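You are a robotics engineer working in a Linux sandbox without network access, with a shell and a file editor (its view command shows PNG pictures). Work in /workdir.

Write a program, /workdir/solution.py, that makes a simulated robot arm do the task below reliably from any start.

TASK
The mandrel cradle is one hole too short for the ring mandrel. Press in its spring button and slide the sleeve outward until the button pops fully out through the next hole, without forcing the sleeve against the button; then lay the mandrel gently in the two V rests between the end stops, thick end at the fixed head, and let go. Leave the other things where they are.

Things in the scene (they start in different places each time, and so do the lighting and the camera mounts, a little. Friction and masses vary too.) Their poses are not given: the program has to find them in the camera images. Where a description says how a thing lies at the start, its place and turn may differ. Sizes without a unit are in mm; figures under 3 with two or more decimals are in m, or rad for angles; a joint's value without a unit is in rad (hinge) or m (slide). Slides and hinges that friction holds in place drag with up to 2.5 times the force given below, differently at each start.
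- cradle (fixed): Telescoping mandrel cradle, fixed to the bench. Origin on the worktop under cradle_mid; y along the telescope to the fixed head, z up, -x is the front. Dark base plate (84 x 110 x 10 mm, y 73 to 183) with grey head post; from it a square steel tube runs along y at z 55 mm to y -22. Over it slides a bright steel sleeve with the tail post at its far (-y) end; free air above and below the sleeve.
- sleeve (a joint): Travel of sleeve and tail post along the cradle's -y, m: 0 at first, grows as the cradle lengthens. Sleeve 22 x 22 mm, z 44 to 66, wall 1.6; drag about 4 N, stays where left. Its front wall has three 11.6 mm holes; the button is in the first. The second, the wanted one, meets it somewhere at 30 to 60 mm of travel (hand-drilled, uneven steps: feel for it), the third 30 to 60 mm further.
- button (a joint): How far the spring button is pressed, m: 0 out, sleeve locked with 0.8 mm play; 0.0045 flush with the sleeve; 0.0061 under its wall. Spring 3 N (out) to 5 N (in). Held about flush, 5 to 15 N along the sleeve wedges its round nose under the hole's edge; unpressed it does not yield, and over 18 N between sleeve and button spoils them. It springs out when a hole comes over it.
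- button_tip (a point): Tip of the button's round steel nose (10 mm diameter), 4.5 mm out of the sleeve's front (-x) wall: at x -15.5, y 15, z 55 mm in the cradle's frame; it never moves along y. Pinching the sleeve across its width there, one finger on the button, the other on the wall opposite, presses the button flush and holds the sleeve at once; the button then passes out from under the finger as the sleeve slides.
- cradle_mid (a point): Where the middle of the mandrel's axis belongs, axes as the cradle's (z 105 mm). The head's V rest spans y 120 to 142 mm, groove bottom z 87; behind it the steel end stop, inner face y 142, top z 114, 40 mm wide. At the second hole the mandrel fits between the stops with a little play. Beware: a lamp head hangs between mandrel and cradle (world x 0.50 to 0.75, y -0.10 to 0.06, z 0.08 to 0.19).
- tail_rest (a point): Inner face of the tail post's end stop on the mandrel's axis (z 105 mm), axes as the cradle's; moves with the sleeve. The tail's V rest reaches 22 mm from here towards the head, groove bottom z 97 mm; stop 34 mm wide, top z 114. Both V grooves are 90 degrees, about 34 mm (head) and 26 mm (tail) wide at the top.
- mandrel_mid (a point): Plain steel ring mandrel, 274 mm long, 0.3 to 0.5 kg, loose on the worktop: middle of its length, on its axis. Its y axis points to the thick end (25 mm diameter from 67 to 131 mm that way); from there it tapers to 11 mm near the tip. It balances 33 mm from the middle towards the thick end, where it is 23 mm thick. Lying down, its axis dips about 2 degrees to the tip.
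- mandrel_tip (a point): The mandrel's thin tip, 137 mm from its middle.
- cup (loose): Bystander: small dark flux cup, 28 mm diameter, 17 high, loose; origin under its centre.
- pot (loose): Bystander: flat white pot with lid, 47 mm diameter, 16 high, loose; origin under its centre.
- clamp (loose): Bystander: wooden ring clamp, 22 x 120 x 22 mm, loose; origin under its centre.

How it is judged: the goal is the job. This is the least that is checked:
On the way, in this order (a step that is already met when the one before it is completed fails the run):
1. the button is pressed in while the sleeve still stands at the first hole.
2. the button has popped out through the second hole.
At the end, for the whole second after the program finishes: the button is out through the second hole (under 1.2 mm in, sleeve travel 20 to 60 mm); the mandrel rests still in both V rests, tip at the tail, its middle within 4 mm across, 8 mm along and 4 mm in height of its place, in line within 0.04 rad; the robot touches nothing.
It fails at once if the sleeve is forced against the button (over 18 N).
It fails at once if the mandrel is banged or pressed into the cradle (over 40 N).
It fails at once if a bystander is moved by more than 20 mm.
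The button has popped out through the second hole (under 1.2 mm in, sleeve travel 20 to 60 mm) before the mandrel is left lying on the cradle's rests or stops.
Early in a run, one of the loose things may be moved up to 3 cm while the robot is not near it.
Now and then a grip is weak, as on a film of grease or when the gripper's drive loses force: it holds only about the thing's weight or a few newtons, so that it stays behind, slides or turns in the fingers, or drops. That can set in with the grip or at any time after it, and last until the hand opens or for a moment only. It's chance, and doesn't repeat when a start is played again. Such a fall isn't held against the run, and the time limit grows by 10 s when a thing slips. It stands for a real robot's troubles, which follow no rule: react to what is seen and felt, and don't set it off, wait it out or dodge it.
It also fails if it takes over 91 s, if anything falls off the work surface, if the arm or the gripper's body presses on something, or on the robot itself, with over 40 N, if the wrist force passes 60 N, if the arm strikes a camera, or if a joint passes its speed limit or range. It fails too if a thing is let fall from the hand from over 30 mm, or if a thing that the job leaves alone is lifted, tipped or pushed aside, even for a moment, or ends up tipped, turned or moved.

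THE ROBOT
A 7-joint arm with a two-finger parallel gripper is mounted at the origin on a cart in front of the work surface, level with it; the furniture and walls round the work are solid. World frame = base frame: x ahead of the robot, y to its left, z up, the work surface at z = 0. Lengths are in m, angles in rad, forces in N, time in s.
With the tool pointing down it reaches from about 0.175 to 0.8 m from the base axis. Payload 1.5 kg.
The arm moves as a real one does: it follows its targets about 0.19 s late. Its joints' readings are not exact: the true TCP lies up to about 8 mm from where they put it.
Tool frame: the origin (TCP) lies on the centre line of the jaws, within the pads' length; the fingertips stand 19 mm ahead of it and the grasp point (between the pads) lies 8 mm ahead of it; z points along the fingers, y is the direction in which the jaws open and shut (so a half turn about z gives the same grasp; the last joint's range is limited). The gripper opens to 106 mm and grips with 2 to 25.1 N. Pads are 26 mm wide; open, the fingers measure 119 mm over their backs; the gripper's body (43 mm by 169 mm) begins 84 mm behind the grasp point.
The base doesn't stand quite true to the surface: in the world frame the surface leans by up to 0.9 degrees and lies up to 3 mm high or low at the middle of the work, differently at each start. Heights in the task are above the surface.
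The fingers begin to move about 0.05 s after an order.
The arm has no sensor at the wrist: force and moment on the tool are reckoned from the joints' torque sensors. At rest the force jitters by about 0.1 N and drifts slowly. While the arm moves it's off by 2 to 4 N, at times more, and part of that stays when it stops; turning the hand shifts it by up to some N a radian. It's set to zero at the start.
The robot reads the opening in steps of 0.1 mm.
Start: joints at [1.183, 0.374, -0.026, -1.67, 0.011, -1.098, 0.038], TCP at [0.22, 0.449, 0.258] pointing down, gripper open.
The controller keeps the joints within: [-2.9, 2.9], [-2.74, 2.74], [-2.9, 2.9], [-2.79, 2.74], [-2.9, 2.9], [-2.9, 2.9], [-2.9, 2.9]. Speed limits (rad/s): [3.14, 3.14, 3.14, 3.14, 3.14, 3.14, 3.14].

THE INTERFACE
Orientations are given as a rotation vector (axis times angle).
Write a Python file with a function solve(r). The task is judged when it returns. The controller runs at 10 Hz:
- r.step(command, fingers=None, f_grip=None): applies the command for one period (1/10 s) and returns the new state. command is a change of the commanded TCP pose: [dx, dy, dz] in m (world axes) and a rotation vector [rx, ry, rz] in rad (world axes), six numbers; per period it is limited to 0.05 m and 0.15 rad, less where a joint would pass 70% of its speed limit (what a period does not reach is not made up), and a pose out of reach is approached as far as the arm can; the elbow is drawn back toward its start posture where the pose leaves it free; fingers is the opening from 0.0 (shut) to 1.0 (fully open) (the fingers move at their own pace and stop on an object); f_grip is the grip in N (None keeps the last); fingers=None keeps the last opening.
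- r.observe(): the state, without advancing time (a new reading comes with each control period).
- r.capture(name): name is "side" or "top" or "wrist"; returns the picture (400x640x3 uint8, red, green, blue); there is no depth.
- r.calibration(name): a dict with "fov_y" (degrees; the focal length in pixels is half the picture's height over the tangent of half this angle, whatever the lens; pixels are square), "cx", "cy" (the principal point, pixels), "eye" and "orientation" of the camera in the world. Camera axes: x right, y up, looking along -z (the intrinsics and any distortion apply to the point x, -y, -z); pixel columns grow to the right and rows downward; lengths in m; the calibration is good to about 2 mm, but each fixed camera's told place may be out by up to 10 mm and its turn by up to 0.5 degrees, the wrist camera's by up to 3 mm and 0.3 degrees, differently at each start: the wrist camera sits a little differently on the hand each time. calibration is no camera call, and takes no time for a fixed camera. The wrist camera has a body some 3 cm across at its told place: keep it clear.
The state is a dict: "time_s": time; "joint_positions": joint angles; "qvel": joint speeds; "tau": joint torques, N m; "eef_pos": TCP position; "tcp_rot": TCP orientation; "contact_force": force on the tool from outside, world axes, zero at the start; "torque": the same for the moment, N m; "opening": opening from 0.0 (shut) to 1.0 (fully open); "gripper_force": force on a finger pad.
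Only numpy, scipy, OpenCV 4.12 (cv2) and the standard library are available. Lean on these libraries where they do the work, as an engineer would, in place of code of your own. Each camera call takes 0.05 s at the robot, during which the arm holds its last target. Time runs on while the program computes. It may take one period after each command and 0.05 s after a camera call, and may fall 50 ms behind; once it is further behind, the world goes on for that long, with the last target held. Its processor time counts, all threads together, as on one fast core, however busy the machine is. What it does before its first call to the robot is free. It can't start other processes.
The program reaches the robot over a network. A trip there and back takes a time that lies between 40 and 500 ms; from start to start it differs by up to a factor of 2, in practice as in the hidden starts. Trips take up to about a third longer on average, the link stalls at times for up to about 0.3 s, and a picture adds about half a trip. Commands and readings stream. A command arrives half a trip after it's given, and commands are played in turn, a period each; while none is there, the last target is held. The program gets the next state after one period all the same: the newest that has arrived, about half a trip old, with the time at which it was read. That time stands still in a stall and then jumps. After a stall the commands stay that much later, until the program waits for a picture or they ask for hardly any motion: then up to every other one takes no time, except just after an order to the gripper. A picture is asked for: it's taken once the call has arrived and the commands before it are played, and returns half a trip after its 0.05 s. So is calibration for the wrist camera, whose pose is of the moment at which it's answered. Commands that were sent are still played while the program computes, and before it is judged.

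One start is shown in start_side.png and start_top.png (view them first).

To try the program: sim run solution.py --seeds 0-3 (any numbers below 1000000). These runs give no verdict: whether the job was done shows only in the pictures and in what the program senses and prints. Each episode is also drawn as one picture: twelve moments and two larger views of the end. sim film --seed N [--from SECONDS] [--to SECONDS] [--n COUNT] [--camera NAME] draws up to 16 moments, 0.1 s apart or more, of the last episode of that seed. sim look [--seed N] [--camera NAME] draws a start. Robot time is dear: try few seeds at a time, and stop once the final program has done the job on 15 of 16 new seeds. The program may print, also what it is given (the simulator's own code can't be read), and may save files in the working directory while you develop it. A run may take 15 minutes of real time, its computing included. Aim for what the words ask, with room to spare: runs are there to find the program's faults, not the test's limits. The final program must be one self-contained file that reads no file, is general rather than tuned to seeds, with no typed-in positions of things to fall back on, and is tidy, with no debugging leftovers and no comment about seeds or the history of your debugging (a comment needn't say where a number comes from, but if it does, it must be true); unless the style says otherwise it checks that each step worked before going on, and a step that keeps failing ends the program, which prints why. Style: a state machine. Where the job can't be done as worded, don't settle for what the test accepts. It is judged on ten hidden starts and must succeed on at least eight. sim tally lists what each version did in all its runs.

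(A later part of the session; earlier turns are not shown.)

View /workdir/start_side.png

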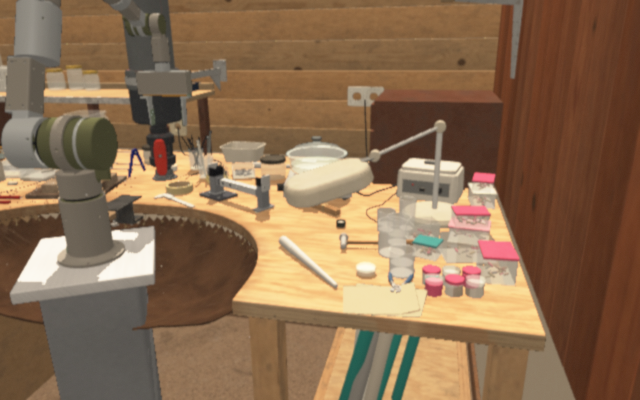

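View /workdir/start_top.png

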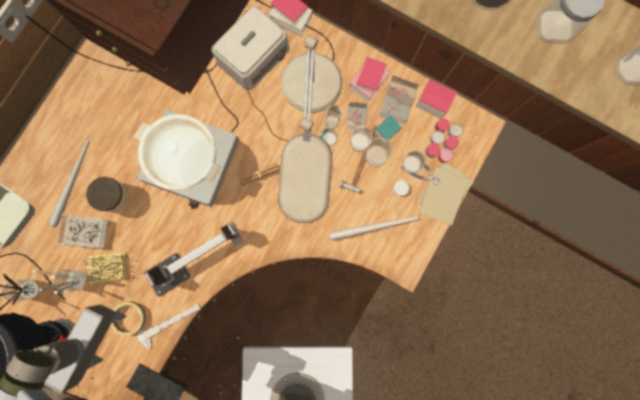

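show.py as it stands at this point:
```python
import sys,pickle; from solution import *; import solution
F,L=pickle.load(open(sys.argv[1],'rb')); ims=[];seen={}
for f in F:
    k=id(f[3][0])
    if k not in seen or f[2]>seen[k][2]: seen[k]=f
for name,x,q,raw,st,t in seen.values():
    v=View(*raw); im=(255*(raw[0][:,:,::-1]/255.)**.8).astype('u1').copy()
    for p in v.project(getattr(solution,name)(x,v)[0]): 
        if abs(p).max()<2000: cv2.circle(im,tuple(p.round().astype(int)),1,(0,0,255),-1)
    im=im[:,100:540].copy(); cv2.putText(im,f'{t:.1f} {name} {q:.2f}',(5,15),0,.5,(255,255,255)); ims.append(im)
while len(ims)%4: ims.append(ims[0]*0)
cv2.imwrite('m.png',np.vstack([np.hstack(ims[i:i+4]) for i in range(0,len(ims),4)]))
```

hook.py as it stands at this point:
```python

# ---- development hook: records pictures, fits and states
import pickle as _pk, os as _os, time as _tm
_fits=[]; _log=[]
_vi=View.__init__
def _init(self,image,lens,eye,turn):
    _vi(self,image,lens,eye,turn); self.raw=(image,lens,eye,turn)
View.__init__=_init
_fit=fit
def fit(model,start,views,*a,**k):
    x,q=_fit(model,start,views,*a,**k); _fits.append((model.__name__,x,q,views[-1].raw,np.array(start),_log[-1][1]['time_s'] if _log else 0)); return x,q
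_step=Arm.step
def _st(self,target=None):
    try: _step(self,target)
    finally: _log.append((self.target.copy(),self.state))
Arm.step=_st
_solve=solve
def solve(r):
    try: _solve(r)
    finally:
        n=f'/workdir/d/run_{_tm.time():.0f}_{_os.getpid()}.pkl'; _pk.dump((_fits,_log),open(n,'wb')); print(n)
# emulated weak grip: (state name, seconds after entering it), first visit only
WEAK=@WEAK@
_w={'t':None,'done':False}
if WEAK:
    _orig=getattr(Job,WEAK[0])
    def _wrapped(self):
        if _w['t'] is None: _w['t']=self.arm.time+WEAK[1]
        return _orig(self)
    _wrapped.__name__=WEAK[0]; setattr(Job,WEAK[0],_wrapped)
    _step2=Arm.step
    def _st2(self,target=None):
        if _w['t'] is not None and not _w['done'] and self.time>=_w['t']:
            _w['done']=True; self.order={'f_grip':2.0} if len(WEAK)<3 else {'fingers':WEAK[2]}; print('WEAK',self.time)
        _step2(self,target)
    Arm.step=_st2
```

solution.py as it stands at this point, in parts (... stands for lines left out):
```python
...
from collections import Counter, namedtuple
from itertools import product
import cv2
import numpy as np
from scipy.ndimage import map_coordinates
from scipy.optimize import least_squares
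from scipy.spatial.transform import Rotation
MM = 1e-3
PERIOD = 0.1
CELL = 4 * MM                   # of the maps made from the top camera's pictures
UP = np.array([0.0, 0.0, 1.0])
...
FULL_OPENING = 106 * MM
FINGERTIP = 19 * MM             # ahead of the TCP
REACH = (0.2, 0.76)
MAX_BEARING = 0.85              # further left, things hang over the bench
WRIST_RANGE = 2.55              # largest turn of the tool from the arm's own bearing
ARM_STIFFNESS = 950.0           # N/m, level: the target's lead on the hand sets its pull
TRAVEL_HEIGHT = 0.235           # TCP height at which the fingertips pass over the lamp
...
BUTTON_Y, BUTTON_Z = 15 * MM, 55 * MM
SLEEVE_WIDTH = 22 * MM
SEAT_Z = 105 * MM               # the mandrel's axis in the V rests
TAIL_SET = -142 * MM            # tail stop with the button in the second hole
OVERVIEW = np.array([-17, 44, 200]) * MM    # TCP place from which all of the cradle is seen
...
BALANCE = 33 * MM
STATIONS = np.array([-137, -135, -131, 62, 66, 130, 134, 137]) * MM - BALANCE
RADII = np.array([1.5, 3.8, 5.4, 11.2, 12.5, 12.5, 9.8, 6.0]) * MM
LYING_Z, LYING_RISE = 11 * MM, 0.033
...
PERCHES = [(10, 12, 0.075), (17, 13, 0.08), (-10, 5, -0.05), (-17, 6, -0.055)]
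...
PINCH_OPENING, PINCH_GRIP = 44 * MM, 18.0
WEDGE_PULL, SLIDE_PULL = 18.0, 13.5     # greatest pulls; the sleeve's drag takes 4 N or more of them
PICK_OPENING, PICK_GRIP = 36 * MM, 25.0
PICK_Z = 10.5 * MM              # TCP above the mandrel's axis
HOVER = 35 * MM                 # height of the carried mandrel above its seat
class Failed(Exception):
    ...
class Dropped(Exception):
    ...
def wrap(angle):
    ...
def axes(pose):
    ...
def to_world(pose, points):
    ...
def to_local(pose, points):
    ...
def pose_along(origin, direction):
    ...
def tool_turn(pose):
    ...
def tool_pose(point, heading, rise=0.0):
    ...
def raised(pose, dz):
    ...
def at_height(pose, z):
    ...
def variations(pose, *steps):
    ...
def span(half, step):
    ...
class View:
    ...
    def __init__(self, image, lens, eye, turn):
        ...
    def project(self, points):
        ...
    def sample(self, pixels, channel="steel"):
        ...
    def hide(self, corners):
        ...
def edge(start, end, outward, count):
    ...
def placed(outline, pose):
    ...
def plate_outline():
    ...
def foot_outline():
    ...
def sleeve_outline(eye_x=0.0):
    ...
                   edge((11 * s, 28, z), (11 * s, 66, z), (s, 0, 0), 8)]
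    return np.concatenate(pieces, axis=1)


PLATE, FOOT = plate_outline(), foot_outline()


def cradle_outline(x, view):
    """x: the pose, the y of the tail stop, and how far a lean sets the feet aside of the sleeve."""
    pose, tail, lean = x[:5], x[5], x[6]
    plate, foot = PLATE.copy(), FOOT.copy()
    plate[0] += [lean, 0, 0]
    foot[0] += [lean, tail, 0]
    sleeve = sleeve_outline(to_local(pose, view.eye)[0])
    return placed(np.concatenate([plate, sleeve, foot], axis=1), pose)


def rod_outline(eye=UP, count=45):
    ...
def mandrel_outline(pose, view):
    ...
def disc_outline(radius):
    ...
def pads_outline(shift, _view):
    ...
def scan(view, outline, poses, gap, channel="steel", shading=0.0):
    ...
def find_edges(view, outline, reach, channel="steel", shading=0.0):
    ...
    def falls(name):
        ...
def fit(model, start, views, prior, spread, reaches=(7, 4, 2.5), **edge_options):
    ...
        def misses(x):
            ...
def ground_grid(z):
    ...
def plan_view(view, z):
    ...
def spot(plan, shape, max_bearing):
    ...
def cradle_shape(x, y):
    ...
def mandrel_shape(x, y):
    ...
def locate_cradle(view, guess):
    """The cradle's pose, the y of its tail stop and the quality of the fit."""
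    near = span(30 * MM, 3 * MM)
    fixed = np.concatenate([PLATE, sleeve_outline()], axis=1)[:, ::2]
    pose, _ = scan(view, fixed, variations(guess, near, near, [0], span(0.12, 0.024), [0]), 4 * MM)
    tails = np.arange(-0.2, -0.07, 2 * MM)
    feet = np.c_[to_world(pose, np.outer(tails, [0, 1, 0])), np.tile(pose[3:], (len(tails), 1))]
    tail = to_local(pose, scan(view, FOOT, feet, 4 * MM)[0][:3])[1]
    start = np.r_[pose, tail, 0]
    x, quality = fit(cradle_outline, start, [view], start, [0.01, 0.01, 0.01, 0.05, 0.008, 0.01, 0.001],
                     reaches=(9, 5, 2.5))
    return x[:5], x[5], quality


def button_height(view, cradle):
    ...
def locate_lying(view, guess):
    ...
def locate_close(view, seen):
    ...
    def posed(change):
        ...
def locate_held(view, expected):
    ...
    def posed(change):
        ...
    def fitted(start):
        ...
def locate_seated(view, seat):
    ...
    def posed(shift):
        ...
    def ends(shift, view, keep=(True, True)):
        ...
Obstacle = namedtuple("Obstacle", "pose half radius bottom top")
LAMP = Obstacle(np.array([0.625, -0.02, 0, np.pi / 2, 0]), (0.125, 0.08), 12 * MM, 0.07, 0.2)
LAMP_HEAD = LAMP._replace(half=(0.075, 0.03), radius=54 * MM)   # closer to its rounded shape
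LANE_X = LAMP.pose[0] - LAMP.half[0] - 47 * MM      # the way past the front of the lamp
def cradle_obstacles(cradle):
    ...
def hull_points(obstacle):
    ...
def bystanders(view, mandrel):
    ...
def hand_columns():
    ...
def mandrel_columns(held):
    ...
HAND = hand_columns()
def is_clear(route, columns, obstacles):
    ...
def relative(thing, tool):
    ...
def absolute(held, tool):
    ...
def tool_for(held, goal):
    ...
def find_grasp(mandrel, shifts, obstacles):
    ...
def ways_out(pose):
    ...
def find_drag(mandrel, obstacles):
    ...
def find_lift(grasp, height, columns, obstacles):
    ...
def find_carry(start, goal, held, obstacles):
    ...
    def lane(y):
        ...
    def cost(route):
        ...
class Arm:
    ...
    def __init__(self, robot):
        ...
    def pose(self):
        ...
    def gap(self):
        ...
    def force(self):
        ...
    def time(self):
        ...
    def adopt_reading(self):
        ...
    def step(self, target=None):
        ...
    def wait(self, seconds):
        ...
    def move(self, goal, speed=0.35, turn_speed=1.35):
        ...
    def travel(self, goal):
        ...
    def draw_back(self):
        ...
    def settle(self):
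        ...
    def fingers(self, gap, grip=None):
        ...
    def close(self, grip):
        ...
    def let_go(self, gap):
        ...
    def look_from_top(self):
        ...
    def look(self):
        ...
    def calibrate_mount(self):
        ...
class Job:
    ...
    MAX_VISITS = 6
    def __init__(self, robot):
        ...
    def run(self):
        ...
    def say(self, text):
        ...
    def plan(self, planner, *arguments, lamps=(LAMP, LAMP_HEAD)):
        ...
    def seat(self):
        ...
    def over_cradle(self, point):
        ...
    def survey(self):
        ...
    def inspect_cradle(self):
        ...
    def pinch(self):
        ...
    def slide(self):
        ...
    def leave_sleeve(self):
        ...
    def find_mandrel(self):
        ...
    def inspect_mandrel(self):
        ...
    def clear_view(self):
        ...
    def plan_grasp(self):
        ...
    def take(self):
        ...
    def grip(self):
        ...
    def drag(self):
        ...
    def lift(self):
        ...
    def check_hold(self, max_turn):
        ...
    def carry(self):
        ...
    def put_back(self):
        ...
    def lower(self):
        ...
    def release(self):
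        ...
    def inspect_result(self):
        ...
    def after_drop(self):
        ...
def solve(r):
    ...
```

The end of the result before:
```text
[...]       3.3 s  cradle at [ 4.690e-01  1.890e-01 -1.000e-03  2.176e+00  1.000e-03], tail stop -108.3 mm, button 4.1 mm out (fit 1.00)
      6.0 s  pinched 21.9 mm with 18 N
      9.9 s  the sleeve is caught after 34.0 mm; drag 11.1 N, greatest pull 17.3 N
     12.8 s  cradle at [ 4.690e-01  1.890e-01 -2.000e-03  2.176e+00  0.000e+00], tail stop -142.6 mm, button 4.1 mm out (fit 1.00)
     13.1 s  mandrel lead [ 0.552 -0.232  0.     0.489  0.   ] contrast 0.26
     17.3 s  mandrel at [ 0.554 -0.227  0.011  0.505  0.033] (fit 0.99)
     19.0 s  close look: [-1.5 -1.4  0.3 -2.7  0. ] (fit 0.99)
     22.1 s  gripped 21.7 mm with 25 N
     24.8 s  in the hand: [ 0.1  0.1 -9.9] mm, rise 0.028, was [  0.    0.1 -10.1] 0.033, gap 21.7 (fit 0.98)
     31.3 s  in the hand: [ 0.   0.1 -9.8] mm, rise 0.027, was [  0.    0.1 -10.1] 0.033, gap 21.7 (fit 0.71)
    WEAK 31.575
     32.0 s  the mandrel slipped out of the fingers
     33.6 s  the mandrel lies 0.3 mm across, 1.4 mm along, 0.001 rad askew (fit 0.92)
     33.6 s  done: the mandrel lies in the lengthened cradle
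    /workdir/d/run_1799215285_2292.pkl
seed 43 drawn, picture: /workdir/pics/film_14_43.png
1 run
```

```bash
cd /workdir; python3 show.py d/run_1799215364_2287.pkl; python3 -c "
import pickle; from solution import *
F,L=pickle.load(open('d/run_1799215364_2287.pkl','rb'))
a=cv2.imread('m.png')[400:800]
f=[x for x in F if x[0]=='mandrel_outline']; f=max(f[:2],key=lambda x:x[2]); v=View(*f[3])
im=f[3][0][:,:,::-1].copy(); 
for p in v.project(mandrel_outline(f[1],v)[0]): cv2.circle(im,tuple(p.round().astype(int)),0,(0,0,255),-1)
ch=cv2.cvtColor(np.clip(v.channels['steel']*300+280,0,255).astype('u1'),cv2.COLOR_GRAY2BGR)
z=lambda i:cv2.resize(i[20:200,210:430],None,fx=4,fy=4,interpolation=cv2.INTER_CUBIC)
cv2.imwrite('m.png',np.vstack([a,np.hstack([z(im),z(ch)])]))
"
```

View /workdir/m.png

View /workdir/pics/film_16_31.png

```text
Traceback (most recent call last):
  File "/workdir/show.py", line 8, in <module>
    for p in v.project(getattr(solution,name)(x,v)[0]):
                       ~~~~~~~^^^^^^^^^^^^^^^
AttributeError: module 'solution' has no attribute '<lambda>'
Traceback (most recent call last):
  File "<string>", line 10, in <module>
    cv2.imwrite('m.png',np.vstack([a,np.hstack([z(im),z(ch)])]))
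                        ~~~~~~~~~^^^^^^^^^^^^^^^^^^^^^^^^^^^^^^
ValueError: all the input array dimensions except for the concatenation axis must match exactly, but along dimension 1, the array at index 0 has size 1800 and the array at index 1 has size 1760
```

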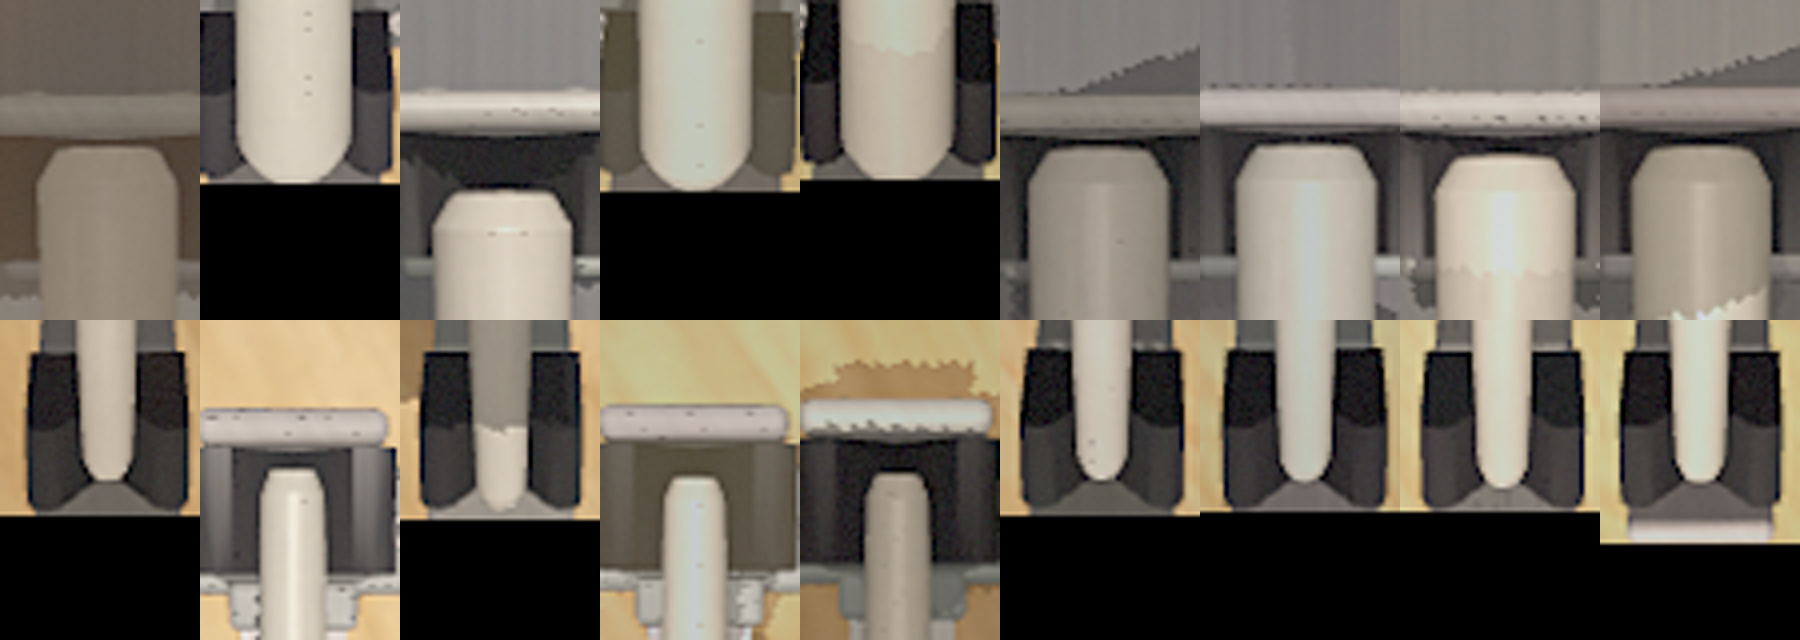

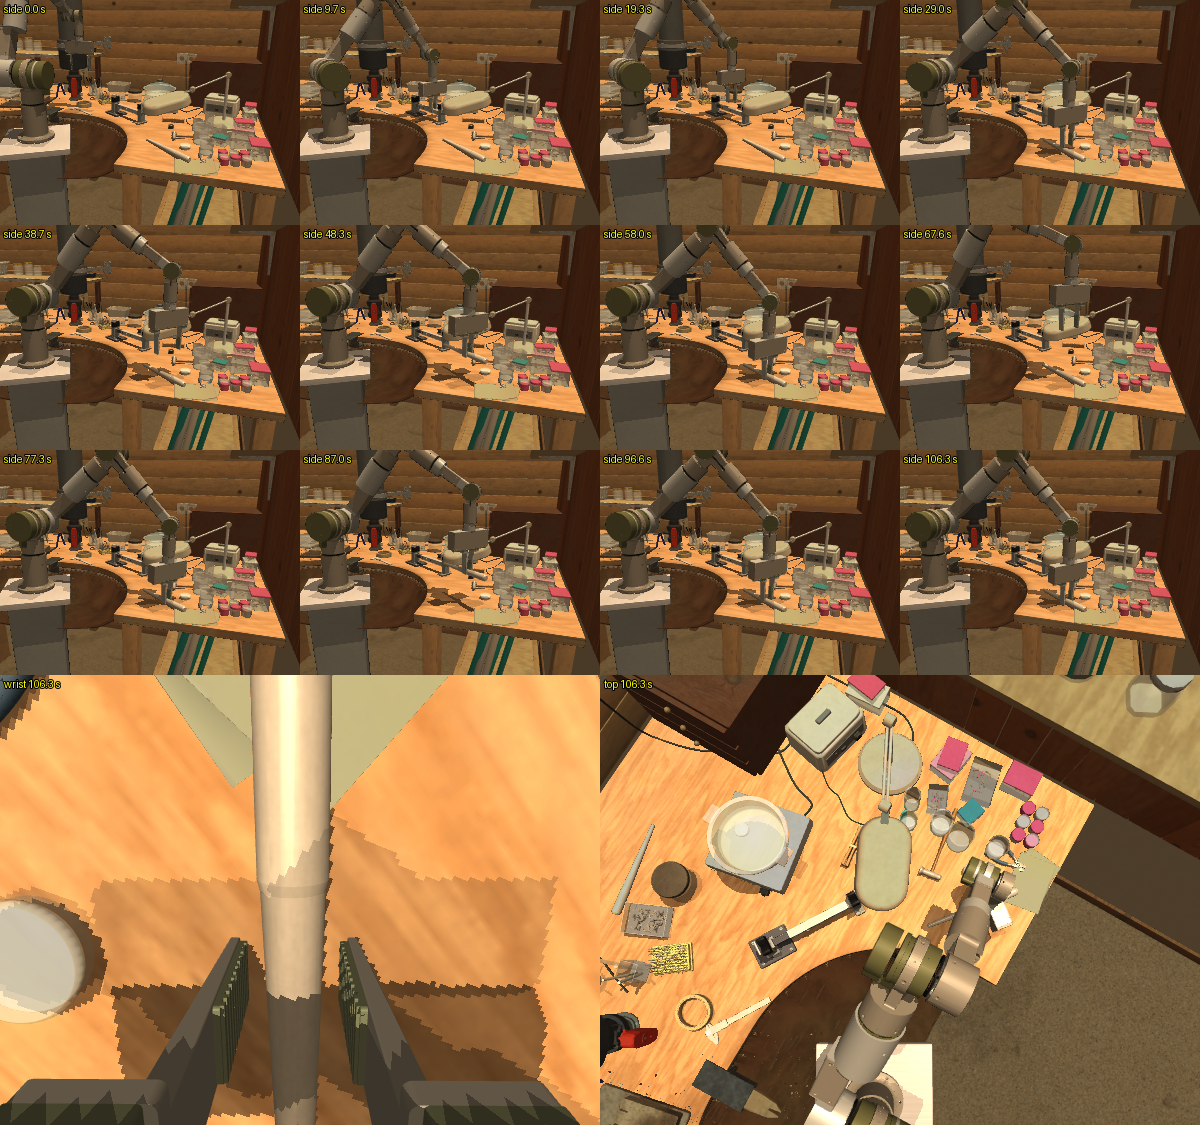

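```bash
cd /workdir; sed -i "s/_fits.append((model.__name__,x,q,views\[-1\].raw,np.array(start),_log\[-1\]\[1\]\['time_s'\] if _log else 0))/_fits.append((model.__name__,x,q,views[-1].raw,model(x,views[-1])[0],_log[-1][1]['time_s'] if _log else 0))/" hook.py; sed -i "s/v.project(getattr(solution,name)(x,v)\[0\])/v.project(st)/" show.py; python3 -c "
import pickle,glob; from solution import *
F,L=pickle.load(open('d/run_1799215364_2287.pkl','rb'))
f=[x for x in F if x[0]=='mandrel_outline']; f=max(f[:2],key=lambda x:x[2]); v=View(*f[3])
im=f[3][0][:,:,::-1].copy(); 
for p in v.project(mandrel_outline(f[1],v)[0]): cv2.circle(im,tuple(p.round().astype(int)),0,(0,0,255),-1)
ch=cv2.cvtColor(np.clip(v.channels['steel']*300+280,0,255).astype('u1'),cv2.COLOR_GRAY2BGR)
z=lambda i:cv2.resize(i[20:160,240:400],None,fx=4,fy=4,interpolation=cv2.INTER_CUBIC)
ims=[np.hstack([z(im),z(ch)])]
def lamp(raw):
    v=View(*raw); im=raw[0][:,:,::-1].copy()
    for o,zs,col in((LAMP._replace(radius=1e-4),(.08,.19),(0,0,255)),(LAMP_HEAD,(.1,.13),(255,0,0))):
        P=hull_points(o); 
        for z_ in zs:
            P[:,2]=z_; cv2.polylines(im,[cv2.convexHull(v.project(P).round().astype('i4'))],True,col)
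    return im
o=pickle.load(open('d/p0.pkl','rb')); mk=lambda im,c:(im,c,c['eye'],Rotation.from_rotvec(c['orientation']).as_matrix())
z2=lambda i,x,y:cv2.resize(i[y:y+133,x:x+213],(640,400),interpolation=cv2.INTER_CUBIC)
ims.append(np.hstack([z2(lamp(mk(*o['top'])),200,110),z2(lamp(mk(*o['side'])),230,110)]))
F2,_=pickle.load(open('d/run_1799214780_1957.pkl','rb')); out,_=pickle.load(open('d/p1.pkl','rb'))
ims.append(np.hstack([lamp([x for x in F2 if x[0]=='mandrel_outline'][0][3]),lamp([x for x in F if x[0]=='cradle_outline'][2][3])]))
ims.append(np.hstack([lamp(mk(*out[6][:2])),lamp(mk(*out[8][:2]))]))
cv2.imwrite('m.png',np.vstack(ims))
"
```

View /workdir/m.png

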